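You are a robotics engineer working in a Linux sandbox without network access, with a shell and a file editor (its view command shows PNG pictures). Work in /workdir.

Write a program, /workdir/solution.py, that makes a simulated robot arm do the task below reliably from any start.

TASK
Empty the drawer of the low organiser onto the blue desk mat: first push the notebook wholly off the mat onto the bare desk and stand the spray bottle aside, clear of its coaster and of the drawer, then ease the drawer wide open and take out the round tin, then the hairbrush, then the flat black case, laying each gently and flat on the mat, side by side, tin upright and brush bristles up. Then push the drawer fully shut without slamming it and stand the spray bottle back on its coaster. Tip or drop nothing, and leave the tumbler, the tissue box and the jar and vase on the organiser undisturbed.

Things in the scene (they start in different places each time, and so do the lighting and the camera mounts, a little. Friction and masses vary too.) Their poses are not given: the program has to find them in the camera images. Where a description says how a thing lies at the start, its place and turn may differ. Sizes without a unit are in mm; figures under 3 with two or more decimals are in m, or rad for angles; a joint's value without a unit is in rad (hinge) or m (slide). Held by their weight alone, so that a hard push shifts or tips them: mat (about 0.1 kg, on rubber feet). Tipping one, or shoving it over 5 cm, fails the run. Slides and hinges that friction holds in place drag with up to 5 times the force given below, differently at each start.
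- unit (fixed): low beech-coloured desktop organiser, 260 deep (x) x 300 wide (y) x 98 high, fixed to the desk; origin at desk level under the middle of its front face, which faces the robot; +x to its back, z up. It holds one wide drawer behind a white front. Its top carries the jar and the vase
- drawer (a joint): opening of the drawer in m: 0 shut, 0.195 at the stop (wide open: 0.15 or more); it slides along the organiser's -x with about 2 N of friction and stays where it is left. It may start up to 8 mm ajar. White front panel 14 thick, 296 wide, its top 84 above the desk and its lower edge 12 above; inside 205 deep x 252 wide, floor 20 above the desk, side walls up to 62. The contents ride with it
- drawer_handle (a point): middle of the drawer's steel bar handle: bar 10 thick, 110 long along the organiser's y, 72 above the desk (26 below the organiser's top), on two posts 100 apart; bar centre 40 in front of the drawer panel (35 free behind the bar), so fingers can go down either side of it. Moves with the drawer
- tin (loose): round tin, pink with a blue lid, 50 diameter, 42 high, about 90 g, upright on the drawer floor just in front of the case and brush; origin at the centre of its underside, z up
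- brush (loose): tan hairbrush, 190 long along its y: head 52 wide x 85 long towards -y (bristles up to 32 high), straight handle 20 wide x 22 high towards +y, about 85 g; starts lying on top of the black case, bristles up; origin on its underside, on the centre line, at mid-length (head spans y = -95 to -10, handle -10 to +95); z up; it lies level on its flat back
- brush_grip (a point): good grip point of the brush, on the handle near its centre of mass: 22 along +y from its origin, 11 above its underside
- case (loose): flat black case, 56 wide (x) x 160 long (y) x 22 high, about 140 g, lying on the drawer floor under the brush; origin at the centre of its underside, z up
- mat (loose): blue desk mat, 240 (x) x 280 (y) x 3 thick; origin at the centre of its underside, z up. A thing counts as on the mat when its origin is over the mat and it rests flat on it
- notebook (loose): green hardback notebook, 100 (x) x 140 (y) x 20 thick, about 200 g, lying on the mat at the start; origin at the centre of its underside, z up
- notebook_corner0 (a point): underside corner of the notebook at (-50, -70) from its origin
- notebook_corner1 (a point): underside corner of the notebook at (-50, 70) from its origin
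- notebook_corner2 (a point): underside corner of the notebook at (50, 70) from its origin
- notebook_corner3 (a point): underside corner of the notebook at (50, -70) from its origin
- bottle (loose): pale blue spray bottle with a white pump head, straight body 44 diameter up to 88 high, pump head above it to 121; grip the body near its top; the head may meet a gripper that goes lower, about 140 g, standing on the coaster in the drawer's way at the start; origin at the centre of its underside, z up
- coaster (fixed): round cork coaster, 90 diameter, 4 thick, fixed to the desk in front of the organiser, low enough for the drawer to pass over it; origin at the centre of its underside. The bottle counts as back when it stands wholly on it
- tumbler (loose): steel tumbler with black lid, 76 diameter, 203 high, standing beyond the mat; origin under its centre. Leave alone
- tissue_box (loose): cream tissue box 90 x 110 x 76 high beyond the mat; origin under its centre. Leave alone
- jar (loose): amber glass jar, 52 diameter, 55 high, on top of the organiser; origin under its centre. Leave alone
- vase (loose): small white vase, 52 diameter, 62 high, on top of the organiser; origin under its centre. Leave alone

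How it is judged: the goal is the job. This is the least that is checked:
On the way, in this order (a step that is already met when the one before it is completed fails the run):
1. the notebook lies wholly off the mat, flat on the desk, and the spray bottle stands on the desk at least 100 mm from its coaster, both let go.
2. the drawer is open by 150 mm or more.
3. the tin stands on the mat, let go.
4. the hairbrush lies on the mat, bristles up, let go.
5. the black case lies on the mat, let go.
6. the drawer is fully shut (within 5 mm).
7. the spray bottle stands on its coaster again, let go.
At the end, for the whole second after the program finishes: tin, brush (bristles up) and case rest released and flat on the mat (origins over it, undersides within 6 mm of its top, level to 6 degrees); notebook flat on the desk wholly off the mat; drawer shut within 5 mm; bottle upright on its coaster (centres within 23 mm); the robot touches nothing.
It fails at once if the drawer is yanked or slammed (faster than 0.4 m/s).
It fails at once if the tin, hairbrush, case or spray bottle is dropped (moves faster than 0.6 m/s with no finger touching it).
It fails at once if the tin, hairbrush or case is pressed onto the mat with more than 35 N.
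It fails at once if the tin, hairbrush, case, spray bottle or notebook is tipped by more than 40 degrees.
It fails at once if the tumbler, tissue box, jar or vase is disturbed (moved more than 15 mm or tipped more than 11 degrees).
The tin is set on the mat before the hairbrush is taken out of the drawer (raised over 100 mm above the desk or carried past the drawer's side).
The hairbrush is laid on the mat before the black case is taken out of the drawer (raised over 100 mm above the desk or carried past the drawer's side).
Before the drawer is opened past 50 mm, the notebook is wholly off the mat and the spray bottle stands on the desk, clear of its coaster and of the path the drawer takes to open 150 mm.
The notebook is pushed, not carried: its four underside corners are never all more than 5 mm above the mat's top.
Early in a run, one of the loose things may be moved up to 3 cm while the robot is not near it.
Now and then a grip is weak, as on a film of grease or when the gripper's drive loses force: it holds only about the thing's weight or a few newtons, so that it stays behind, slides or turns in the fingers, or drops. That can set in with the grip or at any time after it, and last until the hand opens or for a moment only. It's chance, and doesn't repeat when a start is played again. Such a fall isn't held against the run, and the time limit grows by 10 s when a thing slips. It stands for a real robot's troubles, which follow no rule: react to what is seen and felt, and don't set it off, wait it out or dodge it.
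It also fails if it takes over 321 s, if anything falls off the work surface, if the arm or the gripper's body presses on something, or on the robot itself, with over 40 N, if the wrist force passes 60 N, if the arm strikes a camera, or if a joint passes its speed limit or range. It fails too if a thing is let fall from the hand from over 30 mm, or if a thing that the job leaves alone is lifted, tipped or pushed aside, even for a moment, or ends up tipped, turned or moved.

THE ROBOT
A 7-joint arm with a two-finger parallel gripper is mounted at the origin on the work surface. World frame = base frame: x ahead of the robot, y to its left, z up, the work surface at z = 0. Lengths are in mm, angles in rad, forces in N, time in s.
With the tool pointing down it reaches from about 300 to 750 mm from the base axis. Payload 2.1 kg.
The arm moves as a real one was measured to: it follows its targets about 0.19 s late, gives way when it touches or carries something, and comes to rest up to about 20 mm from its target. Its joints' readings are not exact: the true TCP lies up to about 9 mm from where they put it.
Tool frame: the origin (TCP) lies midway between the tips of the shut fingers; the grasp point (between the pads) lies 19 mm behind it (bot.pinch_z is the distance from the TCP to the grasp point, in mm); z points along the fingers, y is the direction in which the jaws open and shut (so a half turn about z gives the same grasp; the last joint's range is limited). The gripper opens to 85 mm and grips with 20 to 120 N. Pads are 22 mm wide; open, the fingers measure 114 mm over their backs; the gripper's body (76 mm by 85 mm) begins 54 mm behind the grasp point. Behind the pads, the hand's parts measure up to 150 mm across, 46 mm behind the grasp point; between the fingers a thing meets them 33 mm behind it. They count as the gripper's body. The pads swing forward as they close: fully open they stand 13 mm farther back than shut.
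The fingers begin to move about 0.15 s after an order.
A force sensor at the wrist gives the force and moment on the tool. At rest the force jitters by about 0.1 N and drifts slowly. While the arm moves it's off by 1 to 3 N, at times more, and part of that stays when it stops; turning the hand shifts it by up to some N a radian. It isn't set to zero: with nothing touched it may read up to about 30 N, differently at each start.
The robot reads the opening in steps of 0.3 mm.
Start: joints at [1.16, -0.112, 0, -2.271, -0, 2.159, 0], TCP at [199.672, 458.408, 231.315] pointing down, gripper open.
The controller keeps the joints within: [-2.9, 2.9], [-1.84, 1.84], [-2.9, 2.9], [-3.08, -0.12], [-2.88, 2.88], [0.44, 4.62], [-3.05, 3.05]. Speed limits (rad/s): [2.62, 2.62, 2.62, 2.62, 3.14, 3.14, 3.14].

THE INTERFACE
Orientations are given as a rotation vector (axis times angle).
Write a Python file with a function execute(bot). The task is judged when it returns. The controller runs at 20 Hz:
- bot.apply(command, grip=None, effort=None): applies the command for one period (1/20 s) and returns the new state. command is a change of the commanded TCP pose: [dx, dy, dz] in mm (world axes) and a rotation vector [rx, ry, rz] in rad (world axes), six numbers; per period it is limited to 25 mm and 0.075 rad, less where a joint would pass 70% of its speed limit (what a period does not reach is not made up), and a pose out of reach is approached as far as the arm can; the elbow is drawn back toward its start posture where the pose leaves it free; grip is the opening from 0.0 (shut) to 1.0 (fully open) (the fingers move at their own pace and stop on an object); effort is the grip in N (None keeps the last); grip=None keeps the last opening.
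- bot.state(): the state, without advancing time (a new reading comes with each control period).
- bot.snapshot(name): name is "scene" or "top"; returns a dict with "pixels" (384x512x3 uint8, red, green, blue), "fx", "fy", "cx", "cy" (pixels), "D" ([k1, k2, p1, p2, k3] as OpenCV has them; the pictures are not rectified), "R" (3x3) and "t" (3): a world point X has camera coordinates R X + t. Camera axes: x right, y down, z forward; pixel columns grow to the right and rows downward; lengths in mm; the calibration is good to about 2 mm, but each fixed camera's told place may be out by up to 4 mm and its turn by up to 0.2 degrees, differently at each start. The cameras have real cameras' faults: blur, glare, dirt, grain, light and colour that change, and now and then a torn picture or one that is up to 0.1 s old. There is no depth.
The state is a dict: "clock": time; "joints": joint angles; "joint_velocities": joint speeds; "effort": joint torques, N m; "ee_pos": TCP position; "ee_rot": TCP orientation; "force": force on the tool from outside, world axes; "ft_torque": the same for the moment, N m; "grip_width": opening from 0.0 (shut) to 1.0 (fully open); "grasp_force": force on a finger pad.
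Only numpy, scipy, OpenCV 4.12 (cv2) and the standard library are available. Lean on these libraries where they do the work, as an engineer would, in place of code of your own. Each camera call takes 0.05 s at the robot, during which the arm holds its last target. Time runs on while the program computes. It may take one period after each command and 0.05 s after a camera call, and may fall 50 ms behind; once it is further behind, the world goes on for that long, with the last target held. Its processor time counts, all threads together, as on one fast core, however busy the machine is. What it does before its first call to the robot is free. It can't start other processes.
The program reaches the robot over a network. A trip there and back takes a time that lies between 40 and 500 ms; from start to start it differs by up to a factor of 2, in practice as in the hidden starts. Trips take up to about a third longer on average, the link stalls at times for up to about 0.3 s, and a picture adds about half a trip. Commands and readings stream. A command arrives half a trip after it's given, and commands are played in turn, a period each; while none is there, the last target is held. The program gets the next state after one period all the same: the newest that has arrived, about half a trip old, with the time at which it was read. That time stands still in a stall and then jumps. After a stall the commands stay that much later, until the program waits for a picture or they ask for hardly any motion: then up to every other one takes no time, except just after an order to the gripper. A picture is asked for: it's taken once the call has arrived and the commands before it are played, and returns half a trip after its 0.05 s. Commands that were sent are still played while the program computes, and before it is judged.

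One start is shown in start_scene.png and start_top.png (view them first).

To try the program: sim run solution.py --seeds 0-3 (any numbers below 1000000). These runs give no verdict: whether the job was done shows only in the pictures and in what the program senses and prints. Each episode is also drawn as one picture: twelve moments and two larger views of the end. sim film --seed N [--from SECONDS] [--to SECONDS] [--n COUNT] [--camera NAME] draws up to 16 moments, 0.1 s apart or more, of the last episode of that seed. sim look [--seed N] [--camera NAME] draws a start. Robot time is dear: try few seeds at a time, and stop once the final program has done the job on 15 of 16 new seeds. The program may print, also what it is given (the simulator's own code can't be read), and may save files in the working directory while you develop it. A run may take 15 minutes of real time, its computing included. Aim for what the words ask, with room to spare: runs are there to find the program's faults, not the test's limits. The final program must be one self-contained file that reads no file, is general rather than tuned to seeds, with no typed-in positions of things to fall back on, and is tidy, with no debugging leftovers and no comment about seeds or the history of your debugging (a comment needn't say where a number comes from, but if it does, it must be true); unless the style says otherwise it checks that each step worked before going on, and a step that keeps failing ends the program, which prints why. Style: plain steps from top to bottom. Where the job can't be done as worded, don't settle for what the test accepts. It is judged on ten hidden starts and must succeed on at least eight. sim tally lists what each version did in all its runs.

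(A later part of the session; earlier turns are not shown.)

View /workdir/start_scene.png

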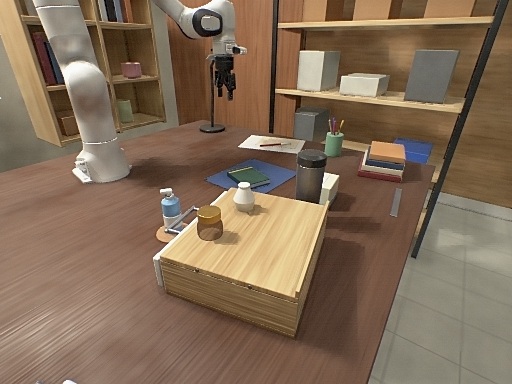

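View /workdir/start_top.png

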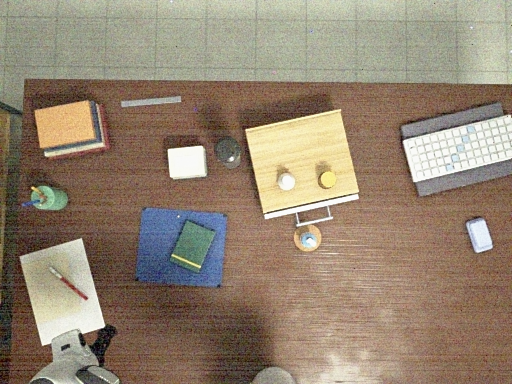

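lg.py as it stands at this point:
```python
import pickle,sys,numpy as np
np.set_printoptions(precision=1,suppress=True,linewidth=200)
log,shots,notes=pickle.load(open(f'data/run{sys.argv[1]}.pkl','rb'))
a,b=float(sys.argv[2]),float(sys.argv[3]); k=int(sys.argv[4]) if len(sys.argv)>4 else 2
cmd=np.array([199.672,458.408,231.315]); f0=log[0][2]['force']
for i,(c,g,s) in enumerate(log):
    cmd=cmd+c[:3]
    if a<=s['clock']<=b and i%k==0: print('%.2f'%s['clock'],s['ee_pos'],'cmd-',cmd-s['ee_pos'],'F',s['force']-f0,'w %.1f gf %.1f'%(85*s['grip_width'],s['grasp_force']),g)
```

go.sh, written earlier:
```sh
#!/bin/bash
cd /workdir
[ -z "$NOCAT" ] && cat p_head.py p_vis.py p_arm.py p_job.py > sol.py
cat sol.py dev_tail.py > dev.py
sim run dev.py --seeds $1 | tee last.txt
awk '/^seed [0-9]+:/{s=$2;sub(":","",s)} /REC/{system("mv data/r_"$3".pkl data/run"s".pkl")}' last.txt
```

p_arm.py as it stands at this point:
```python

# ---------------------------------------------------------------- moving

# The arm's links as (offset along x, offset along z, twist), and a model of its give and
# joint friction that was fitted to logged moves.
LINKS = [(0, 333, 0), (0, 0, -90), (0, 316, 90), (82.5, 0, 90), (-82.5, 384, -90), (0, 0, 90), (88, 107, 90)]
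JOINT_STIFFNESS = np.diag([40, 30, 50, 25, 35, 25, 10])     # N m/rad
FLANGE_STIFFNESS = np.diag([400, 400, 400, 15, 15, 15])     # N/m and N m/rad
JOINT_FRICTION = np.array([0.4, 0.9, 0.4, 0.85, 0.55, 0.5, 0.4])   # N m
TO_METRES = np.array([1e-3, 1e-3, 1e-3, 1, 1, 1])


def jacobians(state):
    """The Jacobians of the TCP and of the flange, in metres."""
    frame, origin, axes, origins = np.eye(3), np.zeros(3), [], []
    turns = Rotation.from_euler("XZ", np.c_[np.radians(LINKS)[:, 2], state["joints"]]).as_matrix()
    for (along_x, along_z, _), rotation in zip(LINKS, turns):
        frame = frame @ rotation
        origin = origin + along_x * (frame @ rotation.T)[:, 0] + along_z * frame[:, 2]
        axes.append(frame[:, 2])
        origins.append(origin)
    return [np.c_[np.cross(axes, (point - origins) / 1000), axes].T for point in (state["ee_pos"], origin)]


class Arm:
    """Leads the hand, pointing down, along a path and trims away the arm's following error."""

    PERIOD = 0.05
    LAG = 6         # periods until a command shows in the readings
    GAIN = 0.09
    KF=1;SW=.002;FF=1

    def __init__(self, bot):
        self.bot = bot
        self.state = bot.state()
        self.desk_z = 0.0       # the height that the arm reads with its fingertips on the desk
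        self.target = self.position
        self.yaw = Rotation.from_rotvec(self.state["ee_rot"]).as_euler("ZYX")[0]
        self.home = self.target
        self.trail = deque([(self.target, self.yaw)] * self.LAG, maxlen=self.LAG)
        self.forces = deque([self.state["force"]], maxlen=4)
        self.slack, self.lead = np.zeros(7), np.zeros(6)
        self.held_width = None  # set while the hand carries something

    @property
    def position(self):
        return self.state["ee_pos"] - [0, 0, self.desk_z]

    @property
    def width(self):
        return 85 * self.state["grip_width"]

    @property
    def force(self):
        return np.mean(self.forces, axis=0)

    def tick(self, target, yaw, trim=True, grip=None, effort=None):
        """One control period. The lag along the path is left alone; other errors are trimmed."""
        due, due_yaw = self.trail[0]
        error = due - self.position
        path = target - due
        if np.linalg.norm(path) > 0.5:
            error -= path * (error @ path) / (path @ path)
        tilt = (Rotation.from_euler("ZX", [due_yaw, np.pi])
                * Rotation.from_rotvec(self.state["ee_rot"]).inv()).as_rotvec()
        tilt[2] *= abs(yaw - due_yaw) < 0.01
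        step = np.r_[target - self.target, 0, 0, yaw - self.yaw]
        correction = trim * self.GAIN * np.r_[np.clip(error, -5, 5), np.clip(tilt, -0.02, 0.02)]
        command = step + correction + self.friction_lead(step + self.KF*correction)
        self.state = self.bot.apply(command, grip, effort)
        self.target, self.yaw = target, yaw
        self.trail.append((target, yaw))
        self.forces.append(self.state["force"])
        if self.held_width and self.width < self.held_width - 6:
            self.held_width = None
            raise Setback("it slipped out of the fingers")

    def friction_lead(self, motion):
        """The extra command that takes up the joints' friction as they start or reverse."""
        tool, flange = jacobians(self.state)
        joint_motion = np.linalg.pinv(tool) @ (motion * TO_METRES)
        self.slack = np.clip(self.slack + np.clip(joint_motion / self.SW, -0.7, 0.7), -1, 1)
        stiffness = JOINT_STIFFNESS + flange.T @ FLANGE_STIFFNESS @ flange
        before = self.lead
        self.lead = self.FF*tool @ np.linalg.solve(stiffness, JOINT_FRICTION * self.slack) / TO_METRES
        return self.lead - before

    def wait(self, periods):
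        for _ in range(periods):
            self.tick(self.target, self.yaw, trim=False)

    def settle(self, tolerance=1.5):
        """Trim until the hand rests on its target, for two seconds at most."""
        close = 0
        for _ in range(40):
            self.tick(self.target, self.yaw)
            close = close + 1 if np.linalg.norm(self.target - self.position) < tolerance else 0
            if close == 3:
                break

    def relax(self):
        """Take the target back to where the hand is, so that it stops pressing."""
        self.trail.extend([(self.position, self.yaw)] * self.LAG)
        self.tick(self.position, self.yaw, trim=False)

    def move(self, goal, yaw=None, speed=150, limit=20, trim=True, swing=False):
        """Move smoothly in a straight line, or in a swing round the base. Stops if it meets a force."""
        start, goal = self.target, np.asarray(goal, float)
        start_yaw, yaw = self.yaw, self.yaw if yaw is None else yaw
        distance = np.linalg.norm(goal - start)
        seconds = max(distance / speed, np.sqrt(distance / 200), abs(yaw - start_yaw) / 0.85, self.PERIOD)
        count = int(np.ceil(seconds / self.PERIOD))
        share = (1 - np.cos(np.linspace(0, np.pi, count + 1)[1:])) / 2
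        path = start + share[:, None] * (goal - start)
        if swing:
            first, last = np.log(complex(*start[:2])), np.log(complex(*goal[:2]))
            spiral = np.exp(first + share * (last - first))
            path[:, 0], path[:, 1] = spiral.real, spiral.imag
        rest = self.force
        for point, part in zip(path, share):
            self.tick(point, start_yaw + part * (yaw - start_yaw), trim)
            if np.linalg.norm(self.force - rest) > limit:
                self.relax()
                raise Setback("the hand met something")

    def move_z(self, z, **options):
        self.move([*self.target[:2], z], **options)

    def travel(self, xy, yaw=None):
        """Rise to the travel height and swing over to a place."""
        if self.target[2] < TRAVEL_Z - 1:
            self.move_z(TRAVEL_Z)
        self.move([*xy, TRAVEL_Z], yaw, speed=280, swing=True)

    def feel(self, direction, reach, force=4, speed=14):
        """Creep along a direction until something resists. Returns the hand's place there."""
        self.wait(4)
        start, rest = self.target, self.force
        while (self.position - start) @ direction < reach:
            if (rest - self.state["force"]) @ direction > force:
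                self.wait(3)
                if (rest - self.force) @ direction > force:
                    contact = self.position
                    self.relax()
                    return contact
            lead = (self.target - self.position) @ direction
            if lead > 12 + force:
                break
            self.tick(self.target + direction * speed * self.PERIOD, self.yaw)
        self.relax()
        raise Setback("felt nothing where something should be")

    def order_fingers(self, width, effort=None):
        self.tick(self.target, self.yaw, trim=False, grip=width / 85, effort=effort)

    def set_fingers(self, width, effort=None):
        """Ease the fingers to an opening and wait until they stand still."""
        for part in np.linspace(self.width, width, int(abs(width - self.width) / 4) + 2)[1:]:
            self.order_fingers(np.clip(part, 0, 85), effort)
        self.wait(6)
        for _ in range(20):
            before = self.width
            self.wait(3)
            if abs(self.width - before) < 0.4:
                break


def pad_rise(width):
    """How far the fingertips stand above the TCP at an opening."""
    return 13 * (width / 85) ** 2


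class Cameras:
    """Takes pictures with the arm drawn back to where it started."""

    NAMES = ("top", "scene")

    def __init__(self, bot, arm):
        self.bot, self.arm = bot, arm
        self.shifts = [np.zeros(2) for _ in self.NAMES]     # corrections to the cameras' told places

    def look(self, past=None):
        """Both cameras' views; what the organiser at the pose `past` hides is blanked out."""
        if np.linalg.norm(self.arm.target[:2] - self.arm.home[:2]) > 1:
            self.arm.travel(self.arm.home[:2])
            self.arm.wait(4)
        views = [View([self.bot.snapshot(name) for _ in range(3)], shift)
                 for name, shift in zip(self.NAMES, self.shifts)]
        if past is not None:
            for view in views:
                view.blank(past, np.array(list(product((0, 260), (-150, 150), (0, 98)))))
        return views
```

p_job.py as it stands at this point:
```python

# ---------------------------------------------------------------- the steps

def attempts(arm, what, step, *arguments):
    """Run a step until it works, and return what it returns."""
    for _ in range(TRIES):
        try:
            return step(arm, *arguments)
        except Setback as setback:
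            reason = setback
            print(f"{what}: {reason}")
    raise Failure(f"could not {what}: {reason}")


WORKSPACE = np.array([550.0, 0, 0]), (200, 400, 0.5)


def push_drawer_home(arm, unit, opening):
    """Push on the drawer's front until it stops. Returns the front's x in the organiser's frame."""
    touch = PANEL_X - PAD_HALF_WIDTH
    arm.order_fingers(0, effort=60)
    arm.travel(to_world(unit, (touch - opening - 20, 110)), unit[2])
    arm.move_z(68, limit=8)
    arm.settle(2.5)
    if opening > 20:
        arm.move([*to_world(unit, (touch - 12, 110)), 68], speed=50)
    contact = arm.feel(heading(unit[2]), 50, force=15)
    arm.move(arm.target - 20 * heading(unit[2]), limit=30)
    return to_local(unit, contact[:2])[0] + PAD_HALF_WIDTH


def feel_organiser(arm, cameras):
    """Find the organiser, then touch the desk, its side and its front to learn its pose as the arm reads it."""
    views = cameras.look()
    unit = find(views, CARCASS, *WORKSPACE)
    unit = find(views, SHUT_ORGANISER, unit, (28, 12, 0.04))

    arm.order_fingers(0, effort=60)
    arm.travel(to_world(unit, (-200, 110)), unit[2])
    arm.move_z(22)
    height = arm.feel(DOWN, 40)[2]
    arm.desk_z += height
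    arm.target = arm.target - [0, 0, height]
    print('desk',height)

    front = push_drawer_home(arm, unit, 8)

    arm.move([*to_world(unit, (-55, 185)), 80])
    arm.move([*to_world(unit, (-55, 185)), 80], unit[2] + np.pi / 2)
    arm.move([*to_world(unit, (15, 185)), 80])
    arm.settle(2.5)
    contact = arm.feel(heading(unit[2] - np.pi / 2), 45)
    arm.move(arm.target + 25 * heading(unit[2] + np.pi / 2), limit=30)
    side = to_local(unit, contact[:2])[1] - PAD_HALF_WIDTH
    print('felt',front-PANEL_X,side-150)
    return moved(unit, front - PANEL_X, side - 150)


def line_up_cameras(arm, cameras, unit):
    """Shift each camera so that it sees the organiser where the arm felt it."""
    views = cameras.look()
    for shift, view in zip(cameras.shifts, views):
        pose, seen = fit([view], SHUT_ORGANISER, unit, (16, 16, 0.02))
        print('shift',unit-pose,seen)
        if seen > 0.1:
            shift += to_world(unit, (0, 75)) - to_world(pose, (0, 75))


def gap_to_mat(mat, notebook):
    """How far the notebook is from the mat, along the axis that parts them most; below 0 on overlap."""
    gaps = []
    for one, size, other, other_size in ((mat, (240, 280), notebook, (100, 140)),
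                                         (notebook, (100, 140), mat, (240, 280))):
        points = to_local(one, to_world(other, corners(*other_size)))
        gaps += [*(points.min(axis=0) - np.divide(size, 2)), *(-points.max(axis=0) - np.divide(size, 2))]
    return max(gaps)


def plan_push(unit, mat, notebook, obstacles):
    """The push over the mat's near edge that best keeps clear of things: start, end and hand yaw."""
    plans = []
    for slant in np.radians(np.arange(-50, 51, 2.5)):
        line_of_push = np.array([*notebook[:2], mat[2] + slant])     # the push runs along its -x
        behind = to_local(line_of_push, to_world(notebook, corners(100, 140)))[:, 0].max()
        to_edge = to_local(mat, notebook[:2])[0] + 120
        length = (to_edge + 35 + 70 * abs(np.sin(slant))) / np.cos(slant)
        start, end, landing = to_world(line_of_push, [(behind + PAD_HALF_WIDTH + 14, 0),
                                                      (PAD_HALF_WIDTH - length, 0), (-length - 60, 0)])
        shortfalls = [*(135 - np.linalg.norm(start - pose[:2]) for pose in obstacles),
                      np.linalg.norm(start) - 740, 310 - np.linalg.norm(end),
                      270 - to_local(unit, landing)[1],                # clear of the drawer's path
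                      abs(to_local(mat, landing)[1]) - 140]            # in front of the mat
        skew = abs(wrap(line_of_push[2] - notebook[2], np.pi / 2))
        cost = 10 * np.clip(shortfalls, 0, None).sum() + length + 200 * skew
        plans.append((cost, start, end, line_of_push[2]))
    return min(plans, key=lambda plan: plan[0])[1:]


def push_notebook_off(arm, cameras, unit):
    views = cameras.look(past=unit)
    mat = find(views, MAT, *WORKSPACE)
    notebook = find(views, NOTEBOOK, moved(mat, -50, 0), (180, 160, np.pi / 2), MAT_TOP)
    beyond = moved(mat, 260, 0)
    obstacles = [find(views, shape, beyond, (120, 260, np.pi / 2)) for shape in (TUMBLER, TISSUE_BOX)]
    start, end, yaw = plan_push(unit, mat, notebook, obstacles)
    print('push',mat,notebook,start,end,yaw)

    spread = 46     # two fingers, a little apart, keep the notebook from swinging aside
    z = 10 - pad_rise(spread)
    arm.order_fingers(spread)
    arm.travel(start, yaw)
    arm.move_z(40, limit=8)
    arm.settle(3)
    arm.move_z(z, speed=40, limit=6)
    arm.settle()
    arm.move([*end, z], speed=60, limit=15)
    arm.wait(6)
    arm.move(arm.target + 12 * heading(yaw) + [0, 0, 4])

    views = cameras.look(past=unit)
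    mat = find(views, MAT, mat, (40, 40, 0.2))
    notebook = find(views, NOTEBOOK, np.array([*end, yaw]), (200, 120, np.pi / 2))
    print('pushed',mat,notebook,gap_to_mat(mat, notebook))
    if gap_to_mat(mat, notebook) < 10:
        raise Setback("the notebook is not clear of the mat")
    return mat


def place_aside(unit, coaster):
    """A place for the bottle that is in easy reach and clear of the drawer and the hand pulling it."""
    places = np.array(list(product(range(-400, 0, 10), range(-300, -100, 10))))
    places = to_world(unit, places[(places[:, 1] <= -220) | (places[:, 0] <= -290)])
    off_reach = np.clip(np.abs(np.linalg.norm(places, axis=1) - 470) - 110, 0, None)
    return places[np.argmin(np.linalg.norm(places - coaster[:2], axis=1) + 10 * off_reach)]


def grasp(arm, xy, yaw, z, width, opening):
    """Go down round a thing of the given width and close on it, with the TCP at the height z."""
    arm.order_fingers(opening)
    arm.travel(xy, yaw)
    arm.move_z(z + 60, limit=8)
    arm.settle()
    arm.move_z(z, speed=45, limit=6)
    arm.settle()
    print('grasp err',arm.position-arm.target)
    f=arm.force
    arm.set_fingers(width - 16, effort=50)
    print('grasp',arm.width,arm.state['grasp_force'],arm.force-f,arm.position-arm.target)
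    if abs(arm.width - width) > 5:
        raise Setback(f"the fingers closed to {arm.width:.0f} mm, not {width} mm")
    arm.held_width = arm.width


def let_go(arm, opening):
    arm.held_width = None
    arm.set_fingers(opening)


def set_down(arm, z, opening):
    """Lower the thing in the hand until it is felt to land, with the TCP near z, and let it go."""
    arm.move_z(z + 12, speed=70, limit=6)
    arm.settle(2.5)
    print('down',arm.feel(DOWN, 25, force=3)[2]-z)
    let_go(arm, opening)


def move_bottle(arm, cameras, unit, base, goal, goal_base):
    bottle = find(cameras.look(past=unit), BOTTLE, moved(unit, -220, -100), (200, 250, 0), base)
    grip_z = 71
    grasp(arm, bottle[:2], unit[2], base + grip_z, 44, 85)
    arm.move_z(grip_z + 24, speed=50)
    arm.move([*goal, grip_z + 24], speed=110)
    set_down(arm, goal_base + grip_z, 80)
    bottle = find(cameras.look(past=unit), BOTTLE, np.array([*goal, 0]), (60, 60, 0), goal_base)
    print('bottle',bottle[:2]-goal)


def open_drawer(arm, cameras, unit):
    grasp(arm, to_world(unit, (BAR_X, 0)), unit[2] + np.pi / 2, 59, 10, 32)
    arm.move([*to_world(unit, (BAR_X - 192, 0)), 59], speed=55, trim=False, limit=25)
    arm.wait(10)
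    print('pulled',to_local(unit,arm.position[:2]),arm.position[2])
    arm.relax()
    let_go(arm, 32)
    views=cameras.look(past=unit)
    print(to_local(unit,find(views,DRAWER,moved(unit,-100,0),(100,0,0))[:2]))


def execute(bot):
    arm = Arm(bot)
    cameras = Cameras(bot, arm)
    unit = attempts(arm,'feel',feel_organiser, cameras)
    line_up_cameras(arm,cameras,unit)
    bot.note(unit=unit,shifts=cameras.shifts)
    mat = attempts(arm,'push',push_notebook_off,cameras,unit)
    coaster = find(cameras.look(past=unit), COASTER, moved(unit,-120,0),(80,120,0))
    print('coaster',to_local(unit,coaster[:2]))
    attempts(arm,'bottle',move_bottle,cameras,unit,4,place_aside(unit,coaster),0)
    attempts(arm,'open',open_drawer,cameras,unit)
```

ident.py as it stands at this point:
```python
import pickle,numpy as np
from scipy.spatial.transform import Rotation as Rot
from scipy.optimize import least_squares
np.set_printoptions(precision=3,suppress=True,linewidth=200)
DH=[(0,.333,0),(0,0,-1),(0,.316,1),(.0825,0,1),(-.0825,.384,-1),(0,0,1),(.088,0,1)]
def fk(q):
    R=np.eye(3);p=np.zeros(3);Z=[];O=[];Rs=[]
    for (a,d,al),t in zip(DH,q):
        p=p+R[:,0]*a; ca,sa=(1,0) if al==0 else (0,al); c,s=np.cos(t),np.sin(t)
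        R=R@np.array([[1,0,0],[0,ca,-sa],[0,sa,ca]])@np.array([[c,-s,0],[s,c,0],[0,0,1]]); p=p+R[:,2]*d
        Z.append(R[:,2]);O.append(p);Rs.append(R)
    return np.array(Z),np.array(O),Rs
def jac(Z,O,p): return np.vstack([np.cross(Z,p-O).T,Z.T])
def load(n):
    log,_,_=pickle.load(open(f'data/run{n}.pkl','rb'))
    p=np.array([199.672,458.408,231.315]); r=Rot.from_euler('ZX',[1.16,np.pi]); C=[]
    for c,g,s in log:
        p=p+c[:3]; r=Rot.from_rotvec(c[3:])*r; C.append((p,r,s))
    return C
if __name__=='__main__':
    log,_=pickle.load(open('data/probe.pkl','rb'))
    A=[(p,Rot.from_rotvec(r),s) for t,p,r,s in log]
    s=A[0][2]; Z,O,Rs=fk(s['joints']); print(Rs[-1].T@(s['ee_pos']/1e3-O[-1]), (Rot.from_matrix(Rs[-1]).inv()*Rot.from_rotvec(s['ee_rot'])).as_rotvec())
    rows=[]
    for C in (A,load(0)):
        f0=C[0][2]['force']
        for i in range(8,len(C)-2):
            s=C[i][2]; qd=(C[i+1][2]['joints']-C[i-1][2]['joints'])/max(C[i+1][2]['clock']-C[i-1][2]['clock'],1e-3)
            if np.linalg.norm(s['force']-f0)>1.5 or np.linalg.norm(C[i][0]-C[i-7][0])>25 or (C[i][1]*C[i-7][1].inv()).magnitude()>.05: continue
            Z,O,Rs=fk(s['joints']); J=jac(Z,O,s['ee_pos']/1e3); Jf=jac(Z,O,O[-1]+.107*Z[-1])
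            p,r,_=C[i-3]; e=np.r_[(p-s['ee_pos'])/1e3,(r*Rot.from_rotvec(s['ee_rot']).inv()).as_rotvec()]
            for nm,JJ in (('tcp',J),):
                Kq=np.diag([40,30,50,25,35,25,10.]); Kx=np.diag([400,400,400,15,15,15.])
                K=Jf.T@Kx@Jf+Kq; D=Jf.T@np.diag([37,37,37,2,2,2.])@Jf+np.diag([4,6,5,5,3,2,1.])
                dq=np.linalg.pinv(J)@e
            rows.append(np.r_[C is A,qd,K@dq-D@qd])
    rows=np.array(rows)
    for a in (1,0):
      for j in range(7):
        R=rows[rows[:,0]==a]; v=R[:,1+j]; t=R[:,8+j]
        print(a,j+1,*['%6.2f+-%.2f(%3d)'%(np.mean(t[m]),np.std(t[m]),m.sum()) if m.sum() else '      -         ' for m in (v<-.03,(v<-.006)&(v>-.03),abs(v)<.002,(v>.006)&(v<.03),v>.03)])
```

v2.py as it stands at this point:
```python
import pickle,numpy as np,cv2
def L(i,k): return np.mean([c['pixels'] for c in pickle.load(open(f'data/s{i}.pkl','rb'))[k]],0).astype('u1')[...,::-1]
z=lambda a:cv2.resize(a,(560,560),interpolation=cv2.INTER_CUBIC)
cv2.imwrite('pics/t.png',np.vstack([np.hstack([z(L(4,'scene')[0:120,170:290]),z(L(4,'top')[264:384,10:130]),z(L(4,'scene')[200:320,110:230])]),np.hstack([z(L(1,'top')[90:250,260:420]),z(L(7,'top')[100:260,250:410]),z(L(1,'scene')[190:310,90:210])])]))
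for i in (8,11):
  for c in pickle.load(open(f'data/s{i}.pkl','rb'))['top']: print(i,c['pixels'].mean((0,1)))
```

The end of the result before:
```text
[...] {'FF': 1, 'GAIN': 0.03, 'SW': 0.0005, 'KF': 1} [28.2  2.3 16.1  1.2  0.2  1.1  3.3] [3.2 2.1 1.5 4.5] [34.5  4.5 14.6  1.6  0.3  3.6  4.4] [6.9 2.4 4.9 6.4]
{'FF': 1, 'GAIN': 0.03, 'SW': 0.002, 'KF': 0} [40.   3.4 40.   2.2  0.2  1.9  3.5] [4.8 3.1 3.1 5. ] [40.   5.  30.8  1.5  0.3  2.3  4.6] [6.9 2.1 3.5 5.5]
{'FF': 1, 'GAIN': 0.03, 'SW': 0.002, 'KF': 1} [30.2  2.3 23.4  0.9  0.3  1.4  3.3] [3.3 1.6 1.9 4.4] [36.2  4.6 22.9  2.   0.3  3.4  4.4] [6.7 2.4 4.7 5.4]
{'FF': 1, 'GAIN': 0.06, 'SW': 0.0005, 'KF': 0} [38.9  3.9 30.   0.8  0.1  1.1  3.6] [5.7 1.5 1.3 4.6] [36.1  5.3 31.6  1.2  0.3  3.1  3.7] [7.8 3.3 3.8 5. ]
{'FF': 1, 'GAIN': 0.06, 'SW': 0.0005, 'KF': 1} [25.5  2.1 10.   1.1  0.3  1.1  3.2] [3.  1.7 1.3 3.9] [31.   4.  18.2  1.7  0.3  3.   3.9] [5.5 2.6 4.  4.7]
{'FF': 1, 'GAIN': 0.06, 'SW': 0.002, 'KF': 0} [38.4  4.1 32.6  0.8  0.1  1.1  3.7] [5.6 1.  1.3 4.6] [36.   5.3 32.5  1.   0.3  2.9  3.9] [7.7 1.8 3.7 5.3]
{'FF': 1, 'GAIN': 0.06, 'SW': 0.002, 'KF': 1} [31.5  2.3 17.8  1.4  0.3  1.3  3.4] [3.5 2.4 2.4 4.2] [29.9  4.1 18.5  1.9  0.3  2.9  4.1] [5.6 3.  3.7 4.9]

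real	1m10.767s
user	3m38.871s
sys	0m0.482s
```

```bash
cd /workdir; python3 - <<'E'
s=open('p_arm.py').read()
s=s.replace("        correction = trim * self.GAIN","        trim = trim and np.linalg.norm(path) < self.VM\n        correction = trim * self.GAIN")
s=s.replace("KF=1;SW=.002;FF=1","KF=1;SW=.0005;FF=1;VM=30;KP=0;pt=0;LG=6")
s=s.replace("        self.state = self.bot.apply(","        pt=self.KP*correction/self.GAIN; command=command+pt-self.pt; self.pt=pt\n        self.state = self.bot.apply(")
open('p_arm.py','w').write(s)
E
export OMP_NUM_THREADS=1 OPENBLAS_NUM_THREADS=1; time python3 tune.py "[dict(GAIN=g,VM=v,KP=p,KF=k) for g in (.05,.09) for v in (12,25) for p in (0,.5) for k in (1,3)]"
```

```text
{'GAIN': 0.05, 'VM': 12, 'KP': 0, 'KF': 1} [26.6  2.4  6.4  1.1  0.4  1.3  3.1] [3.4 1.9 1.8 4.4] [32.2  4.4 15.2  1.6  0.3  3.7  4.4] [7.1 2.5 5.  5.7]
{'GAIN': 0.05, 'VM': 12, 'KP': 0, 'KF': 3} [26.1  2.6 10.5  1.4  0.3  1.2  3.2] [3.7 2.7 1.8 4.4] [36.2  4.8 11.8  1.6  0.3  3.8  4.5] [7.5 2.8 5.1 6.4]
{'GAIN': 0.05, 'VM': 12, 'KP': 0.5, 'KF': 1} [23.4  2.2  4.5  1.   0.3  1.1  3.1] [3.3 1.3 1.5 4.2] [28.5  4.4 11.6  1.6  0.3  3.7  4.4] [7.5 2.3 4.8 5.6]
{'GAIN': 0.05, 'VM': 12, 'KP': 0.5, 'KF': 3} [25.   2.2  7.   1.4  0.3  1.1  3.2] [3.3 2.2 2.  4.3] [27.   4.1 13.   1.6  0.2  3.7  4.6] [6.4 3.4 5.  5.7]
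{'GAIN': 0.05, 'VM': 25, 'KP': 0, 'KF': 1} [27.   2.3  8.   1.2  0.4  1.1  3.2] [3.3 2.5 1.5 4.1] [29.9  3.8 15.4  1.9  0.3  3.2  4. ] [5.7 3.  4.4 5. ]
{'GAIN': 0.05, 'VM': 25, 'KP': 0, 'KF': 3} [26.4  2.3  8.1  1.5  0.3  1.2  3.3] [3.2 3.  2.4 4.3] [28.2  3.5 16.6  1.6  0.3  3.1  4.1] [5.6 2.4 4.5 5.2]
{'GAIN': 0.05, 'VM': 25, 'KP': 0.5, 'KF': 1} [25.   2.  10.2  1.3  0.3  1.   3.2] [3.1 2.4 1.6 4. ] [27.2  2.9 10.   1.8  0.3  2.4  4.5] [5.1 2.9 3.2 5.6]
{'GAIN': 0.05, 'VM': 25, 'KP': 0.5, 'KF': 3} [25.   2.   7.5  1.5  0.3  1.1  3.2] [2.9 3.2 1.7 4.1] [24.2  2.9  8.2  1.7  0.3  2.4  4.6] [5.  2.5 3.3 5.5]
{'GAIN': 0.09, 'VM': 12, 'KP': 0, 'KF': 1} [26.1  2.6 11.6  1.7  0.3  1.2  3.4] [4.3 3.6 1.9 4.6] [34.   5.2 17.4  2.1  0.3  3.9  4.2] [8.1 2.6 5.6 6.8]
{'GAIN': 0.09, 'VM': 12, 'KP': 0, 'KF': 3} [24.9  2.7 10.9  1.5  0.3  1.1  3.5] [4.2 3.3 1.6 5.1] [34.5  5.2 17.9  2.1  0.3  3.9  4.2] [8.3 3.3 5.8 6.1]
{'GAIN': 0.09, 'VM': 12, 'KP': 0.5, 'KF': 1} [26.6  2.2 11.5  1.2  0.2  1.   3.2] [3.4 2.2 1.4 4.9] [30.4  4.7 14.2  1.8  0.2  3.5  4.4] [8.1 2.5 4.8 6.2]
{'GAIN': 0.09, 'VM': 12, 'KP': 0.5, 'KF': 3} [26.   2.3  4.9  1.4  0.2  1.2  3.2] [3.6 2.5 2.4 4.2] [31.2  4.7 15.8  1.6  0.2  3.4  4. ] [8.1 2.4 4.7 5.1]
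{'GAIN': 0.09, 'VM': 25, 'KP': 0, 'KF': 1} [26.2  2.2 12.9  1.6  0.4  1.2  3.4] [3.2 3.2 1.4 4.4] [35.9  3.8 17.2  2.   0.3  2.6  3.5] [6.8 3.  3.4 4.8]
{'GAIN': 0.09, 'VM': 25, 'KP': 0, 'KF': 3} [26.2  2.1  9.1  2.1  0.3  1.2  3.4] [2.7 3.5 1.6 4. ] [36.2  3.3 12.8  2.   0.2  3.1  3.7] [5.7 3.2 4.5 4.6]
{'GAIN': 0.09, 'VM': 25, 'KP': 0.5, 'KF': 1} [26.5  2.1 14.5  1.3  0.3  1.   3.3] [3.  2.3 1.4 5.1] [27.8  2.9 10.   1.8  0.3  2.1  4. ] [4.8 2.7 3.  5. ]
{'GAIN': 0.09, 'VM': 25, 'KP': 0.5, 'KF': 3} [26.   2.   8.2  1.8  0.3  1.3  3.3] [3.1 3.6 2.2 4.3] [29.   2.6 11.2  2.   0.2  2.1  3.9] [4.2 3.4 2.7 5.6]

real	0m44.312s
user	2m50.837s
sys	0m0.271s
```

```bash
cd /workdir; python3 - <<'E'
s=open('p_arm.py').read()
a=s.index('class Arm:'); b=s.index('    def move(self')
s=s[:a]+'''class Arm:
    """Leads the hand, pointing down, along a path and makes up for the arm's friction and sag."""

    PERIOD = 0.05
    LAG = 6     # periods until a command shows in the readings

    def __init__(self, bot):
        self.bot = bot
        self.state = bot.state()
        self.desk_z = 0.0           # the height that the arm reads with its fingertips on the desk
        self.home = self.target = self.position
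        self.yaw = Rotation.from_rotvec(self.state["ee_rot"]).as_euler("ZYX")[0]
        self.trail = deque([(self.target, self.yaw)] * self.LAG, maxlen=self.LAG)
        self.forces = deque([self.state["force"]], maxlen=4)
        self.slack = np.zeros(7)    # which way each joint was last driven, from -1 to 1
        self.lead = np.zeros(6)     # the part of the command that is there for friction and present error
        self.held_width = None      # set while the hand carries something

    @property
    def position(self):
        return self.state["ee_pos"] - [0, 0, self.desk_z]

    @property
    def width(self):
        return 85 * self.state["grip_width"]

    @property
    def force(self):
        return np.mean(self.forces, axis=0)

    def send(self, command=np.zeros(6), grip=None, effort=None):
        """One control period."""
        self.state = self.bot.apply(command, grip, effort)
        self.trail.append((self.target, self.yaw))
        self.forces.append(self.state["force"])
        if self.held_width and self.width < self.held_width - 6:
            self.held_width = None
            raise Setback("it slipped out of the fingers")

    def following_error(self):
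        """The hand's error across its path, where the lag plays no part. Zero during fast moves."""
        due, due_yaw = self.trail[0]
        error, path = due - self.position, self.target - due
        if np.linalg.norm(path) > 30:
            return np.zeros(6)
        if np.linalg.norm(path) > 0.5:
            error -= path * (error @ path) / (path @ path)
        tilt = (Rotation.from_euler("ZX", [due_yaw, np.pi])
                * Rotation.from_rotvec(self.state["ee_rot"]).inv()).as_rotvec()
        tilt[2] *= abs(self.yaw - due_yaw) < 0.01
        return np.r_[np.clip(error, -5, 5), np.clip(tilt, -0.02, 0.02)]

    def friction_lead(self, motion):
        """How far the command must run ahead of the hand to overcome the joints' friction."""
        tool, flange = jacobians(self.state)
        joint_motion = np.linalg.pinv(tool) @ (motion * TO_METRES)
        self.slack = np.clip(self.slack + np.clip(joint_motion / 0.0005, -0.7, 0.7), -1, 1)
        stiffness = JOINT_STIFFNESS + flange.T @ FLANGE_STIFFNESS @ flange
        return tool @ np.linalg.solve(stiffness, JOINT_FRICTION * self.slack) / TO_METRES

    def step(self, target, yaw, trim=True):
        """Advance the target by one period; with trim, also correct the following error."""
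        motion = np.r_[target - self.target, 0, 0, yaw - self.yaw]
        self.target, self.yaw = target, yaw
        error = trim * self.following_error()
        before, self.lead = self.lead, self.friction_lead(motion + 0.1 * error) + 0.5 * error
        self.send(motion + 0.06 * error + self.lead - before)

    def wait(self, periods):
        for _ in range(periods):
            self.send()

    def settle(self, tolerance=1.8):
        """Trim until the hand rests on its target, for two seconds at most."""
        close = 0
        for _ in range(40):
            self.step(self.target, self.yaw)
            close = close + 1 if np.linalg.norm(self.target - self.position) < tolerance else 0
            if close == 3:
                break

    def relax(self):
        """Take the target back to where the hand is, so that it stops pressing."""
        back = self.position - self.target
        self.trail.extend([(self.position, self.yaw)] * self.LAG)
        self.target = self.position
        parts = int(np.linalg.norm(back) / 12) + 1
        for _ in range(parts):
            self.send(np.r_[back / parts, 0, 0, 0])

'''+s[b:]
s=s.replace("self.tick(point,","self.step(point,").replace("self.tick(self.target + direction","self.step(self.target + direction").replace("if lead > 12 + force:","if lead > 20 + 2.5 * force:")
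s=s.replace("self.tick(self.target, self.yaw, trim=False, grip=width / 85, effort=effort)","self.send(grip=width / 85, effort=effort)")
open('p_arm.py','w').write(s)
s=open('p_job.py').read()
s=s.replace("50, force=15)","50, force=14, speed=22)")
s=s.replace("""    print('pulled',""","""    print('pre',to_local(unit,arm.position[:2]),arm.force-arm.f0)
    try: print(arm.feel(-heading(unit[2]),30,force=5,speed=20))
    except Setback: print('no stop')
    print('pulled',""").replace("    arm.move([*to_world(unit, (BAR_X - 192","    arm.f0=arm.force\n    arm.move([*to_world(unit, (BAR_X - 192")
open('p_job.py','w').write(s)
E
time ./go.sh 0
```

```text
seed 0: ran (87.3 s, 1.55 s of it while the program computed)
  peaks (forces smoothed over 0.04 s; joint_speed as a share of its limit): {'wrist_N': 21.23, 'joint_speed': 0.61}
  printed:
       6.6 desk 2.0577982745772947
      23.7 felt 5.873070160343115 -6.7586783837172675
      28.4 shift [ 0.68 -7.72 -0.01] 0.9074802
      28.4 shift [11.03 -9.83  0.  ] 0.7136166
      30.1 push [509.41 277.63   0.  ] [516.69 300.28  -0.07] [593.55 297.1 ] [362.28 306.68] -0.04140108844271538
      44.5 pushed [509.4  277.31  -0.  ] [301.5  303.24  -0.02] 36.692957437129195
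      45.8 coaster [-114.06  -24.69]
      55.6 grasp err [0.14 0.57 0.11]
      56.7 grasp 41.74654566744731 50.72390924440697 [ 0.03 -0.17  0.13] [1.28 2.92 0.48]
      61.5 down 0.7257171646864293
      68.0 bottle [ 3.75 -1.5 ]
      74.1 grasp err [-0.29 -0.25  0.09]
      75.0 grasp 8.145667447306792 51.7055869102478 [-1.73  0.58  2.43] [-0.43  0.66 -0.09]
      78.9 pre [-240.61    1.63] [ 6.05 -0.6  -8.17]
      80.5 [335.91 -91.56  58.02]
      80.5 pulled [-249.93    1.68] 58.027099995459366
      85.9 [-195.75   -0.25]
      86.0 REC 449ef0
seed 0 drawn, picture: /workdir/pics/film_15_0.png
1 run

real	3m13.094s
user	0m0.076s
sys	0m0.022s
```

```bash
cd /workdir; cat > show.py <<'E'
import pickle,sys,numpy as np,cv2
# show.py seed:lookindex ...
rows=[]
for a in sys.argv[1:]:
    n,k=a.split(':'); log,shots,notes=pickle.load(open(f'data/run{n}.pkl','rb')); k=int(k)%(len(shots)//6); S=shots[6*k:6*k+6]
    f=lambda s:np.median([c['pixels'] for _,_,c in s],0)
    t,s=f(S[:3]),f(S[3:]); g=lambda im:np.clip(im*min(3,max(1,90/np.median(im))),0,255).astype('u1')[...,::-1]
    im=np.hstack([cv2.resize(g(t)[130:350,120:440],None,fx=3,fy=3,interpolation=cv2.INTER_CUBIC),cv2.resize(g(s)[140:360,30:320],None,fx=3,fy=3,interpolation=cv2.INTER_CUBIC)])
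    cv2.putText(im,'%s t=%.0f'%(a,S[0][1]),(5,25),0,.8,(0,0,255),2); rows.append(im)
cv2.imwrite('pics/t.png',np.vstack(rows))
E
python3 show.py 0:-1; python3 lg.py 0 73 83 4
```

View /workdir/pics/t.png

View /workdir/pics/film_15_0.png

```text
73.15 [ 524.1 -145.3  111.4] cmd- [  0.3  -1.  -18. ] F [-0.2  0.4  0.3] w 31.9 gf 0.0 None
73.34 [ 522.8 -147.9   99. ] cmd- [  2.4   3.1 -18.7] F [-0.4 -0.7 -0.1] w 31.9 gf 0.0 None
73.53 [ 523.1 -147.2   85.1] cmd- [  2.3   2.8 -14.9] F [ 0.1  0.  -0.2] w 31.9 gf 0.0 None
73.75 [ 524.  -145.2   71.3] cmd- [ 1.  -0.1 -5.8] F [-0.1  0.9 -0.1] w 31.9 gf 0.0 None
73.94 [ 524.  -145.7   63.4] cmd- [0.2 0.1 2.9] F [ 0.2  0.3 -0.1] w 31.9 gf 0.0 None
74.14 [ 523.6 -146.9   61. ] cmd- [1.  1.7 4.5] F [-0.1  0.2  0.5] w 31.9 gf 0.0 0.3307467970794875
74.34 [ 524.1 -146.7   61.1] cmd- [0.5 1.5 4.4] F [-0.2  0.1  0.2] w 31.9 gf 0.0 0.15237567158010742
74.55 [ 524.4 -146.    61.1] cmd- [0.2 0.7 4.4] F [-0.3  0.3  0.4] w 17.6 gf 0.0 0.0
74.74 [ 524.4 -145.9   61.1] cmd- [0.2 0.7 4.4] F [-0.2  0.1  0.3] w 12.9 gf 0.0 None
74.94 [ 523.6 -145.7   61. ] cmd- [1.1 0.5 4.5] F [-1.6  0.8  2. ] w 8.1 gf 51.5 None
75.13 [ 523.5 -145.7   61. ] cmd- [-1.1  1.1  8.1] F [-2.1  0.8  3.7] w 8.1 gf 51.8 None
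75.34 [ 523.5 -145.7   60.9] cmd- [-5.4  1.6 10.2] F [-2.3  0.7  4.5] w 8.1 gf 51.8 None
75.55 [ 523.5 -145.6   61. ] cmd- [-11.6   2.1  10.2] F [-0.3  0.2  0.1] w 8.1 gf 51.3 None
75.75 [ 523.5 -145.6   61. ] cmd- [-20.1   4.3  10.3] F [ 1.  -0.2 -0.2] w 8.1 gf 51.3 None
75.94 [ 523.5 -145.6   61. ] cmd- [-31.    7.3  10.3] F [ 4.3 -0.1 -1.6] w 8.1 gf 51.3 None
76.13 [ 520.6 -144.8   60.9] cmd- [-41.1  10.2  10.4] F [ 4.5 -0.4 -1.1] w 8.1 gf 51.2 None
76.34 [ 511.1 -142.    60.9] cmd- [-46.1  11.6  10.4] F [ 4.9 -0.  -1.3] w 8.1 gf 51.1 None
76.53 [ 499.2 -138.6   60.8] cmd- [-49.9  12.7  10.5] F [ 4.5 -0.1 -2. ] w 8.1 gf 51.1 None
76.75 [ 483.7 -134.1   60.7] cmd- [-50.8  12.9  10.6] F [ 4.8 -0.7 -1.7] w 8.1 gf 51.1 None
76.94 [ 468.7 -129.8   60.6] cmd- [-52.2  13.3  10.7] F [ 4.1 -0.  -2. ] w 8.1 gf 51.1 None
77.15 [ 451.3 -124.8   60.5] cmd- [-50.9  12.9  10.8] F [ 4.5 -0.2 -2.4] w 8.1 gf 51.0 None
77.35 [ 434.3 -119.9   60.4] cmd- [-49.   12.4  10.9] F [ 4.9 -0.4 -2.1] w 8.1 gf 51.0 None
77.54 [ 418.  -115.2   60.4] cmd- [-46.5  11.7  11. ] F [ 3.9 -0.6 -2.6] w 8.1 gf 51.0 None
77.72 [ 403.7 -111.1   60.3] cmd- [-44.   11.   11.1] F [ 4.1 -0.4 -3.2] w 8.1 gf 50.9 None
77.94 [ 386.6 -106.1   60.2] cmd- [-36.6   8.6  11.1] F [ 4.5 -0.6 -3.8] w 8.1 gf 50.9 None
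78.14 [ 373.2 -102.3   60.2] cmd- [-30.4   6.3  11.1] F [ 3.9 -0.1 -4.3] w 8.1 gf 50.8 None
78.33 [362.3 -99.1  60.1] cmd- [-24.    4.1  11.1] F [ 4.3 -0.6 -4.9] w 8.1 gf 50.7 None
78.53 [353.4 -96.6  60.1] cmd- [-16.6   1.8  11.1] F [ 4.3 -0.4 -5. ] w 8.1 gf 50.7 None
78.72 [347.5 -94.9  60.1] cmd- [-10.7   0.1  11.1] F [ 4.3  0.4 -5.5] w 8.1 gf 50.7 None
78.88 [344.8 -94.1  60.1] cmd- [-8.  -0.7 11.1] F [ 4.3  0.2 -5.8] w 8.1 gf 50.6 None
79.15 [343.7 -93.8  60.1] cmd- [-6.9 -1.  11.1] F [ 4.3  0.2 -5.8] w 8.1 gf 50.6 None
79.34 [343.7 -93.8  60.1] cmd- [-8.9 -1.1 11.7] F [ 4.3  0.1 -5.8] w 8.1 gf 50.6 None
79.46 [343.7 -93.8  60.1] cmd- [-12.8  -0.1  11.9] F [ 4.3  0.2 -5.8] w 8.1 gf 50.6 None
79.75 [341.6 -93.3  60.1] cmd- [-14.6   0.1  12.1] F [ 4.5  0.2 -6.2] w 8.1 gf 50.6 None
79.94 [338.3 -92.3  60.1] cmd- [-15.4  -0.6  12.3] F [ 4.5  0.9 -6.7] w 8.1 gf 50.6 None
80.13 [335.9 -91.6  60.1] cmd- [-17.2  -1.5  12.6] F [  8.4  -0.2 -12.1] w 8.1 gf 50.1 None
80.33 [335.9 -91.6  60.1] cmd- [-23.5  -0.5  13.8] F [  9.9   0.  -11.6] w 8.1 gf 50.1 None
80.54 [335.9 -91.5  60.1] cmd- [-6.5 -3.6 12.8] F [ 13.8  -0.6 -15.9] w 8.1 gf 49.7 None
80.74 [336.1 -91.6  60.1] cmd- [-6.8 -3.5 12.7] F [  7.3   1.2 -10.5] w 8.1 gf 50.3 0.2361509849841576
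80.93 [334.6 -91.6  60. ] cmd- [-5.2 -3.5 12.9] F [-0.1  0.1 -0.3] w 15.3 gf 0.0 None
81.14 [332.9 -92.6  62.2] cmd- [-3.5 -2.5 10.6] F [-0.2  0.  -0. ] w 30.5 gf 0.0 None
81.33 [333.2 -92.7  63.2] cmd- [-3.8 -2.4  9.6] F [-0.2  0.2  0.1] w 31.9 gf 0.0 None
81.53 [333.1 -92.7  63.2] cmd- [ 4.5 -0.7 25.8] F [-0.1  0.3  0.1] w 31.9 gf 0.0 None
81.67 [333.6 -92.5  63.8] cmd- [ 2.8 -1.5 64.4] F [-0.9  0.1 -0.2] w 31.9 gf 0.0 None
81.94 [339.4 -93.1  85.3] cmd- [-3.4 -1.1 87.5] F [0.5 0.1 0.3] w 31.9 gf 0.0 None
82.13 [339.8 -93.1 114.5] cmd- [-4.3 -1.4 87.5] F [-0.7 -0.1 -1.7] w 31.9 gf 0.0 None
82.35 [341.6 -93.5 163.8] cmd- [-7.8  3.8 40.1] F [ 0.2 -0.   0.1] w 31.9 gf 0.0 None
82.54 [341.2 -93.2 194.8] cmd- [10.  27.4  8.1] F [-0.2 -0.6  1.7] w 31.9 gf 0.0 None
82.72 [341.6 -91.8 202. ] cmd- [29.3 68.  -0.2] F [-0.7 -0.7  0.3] w 31.9 gf 0.0 None
82.95 [348.3 -66.6 199. ] cmd- [ 29.2 110.    4. ] F [-0.5 -0.6 -0.4] w 31.9 gf 0.0 None
```

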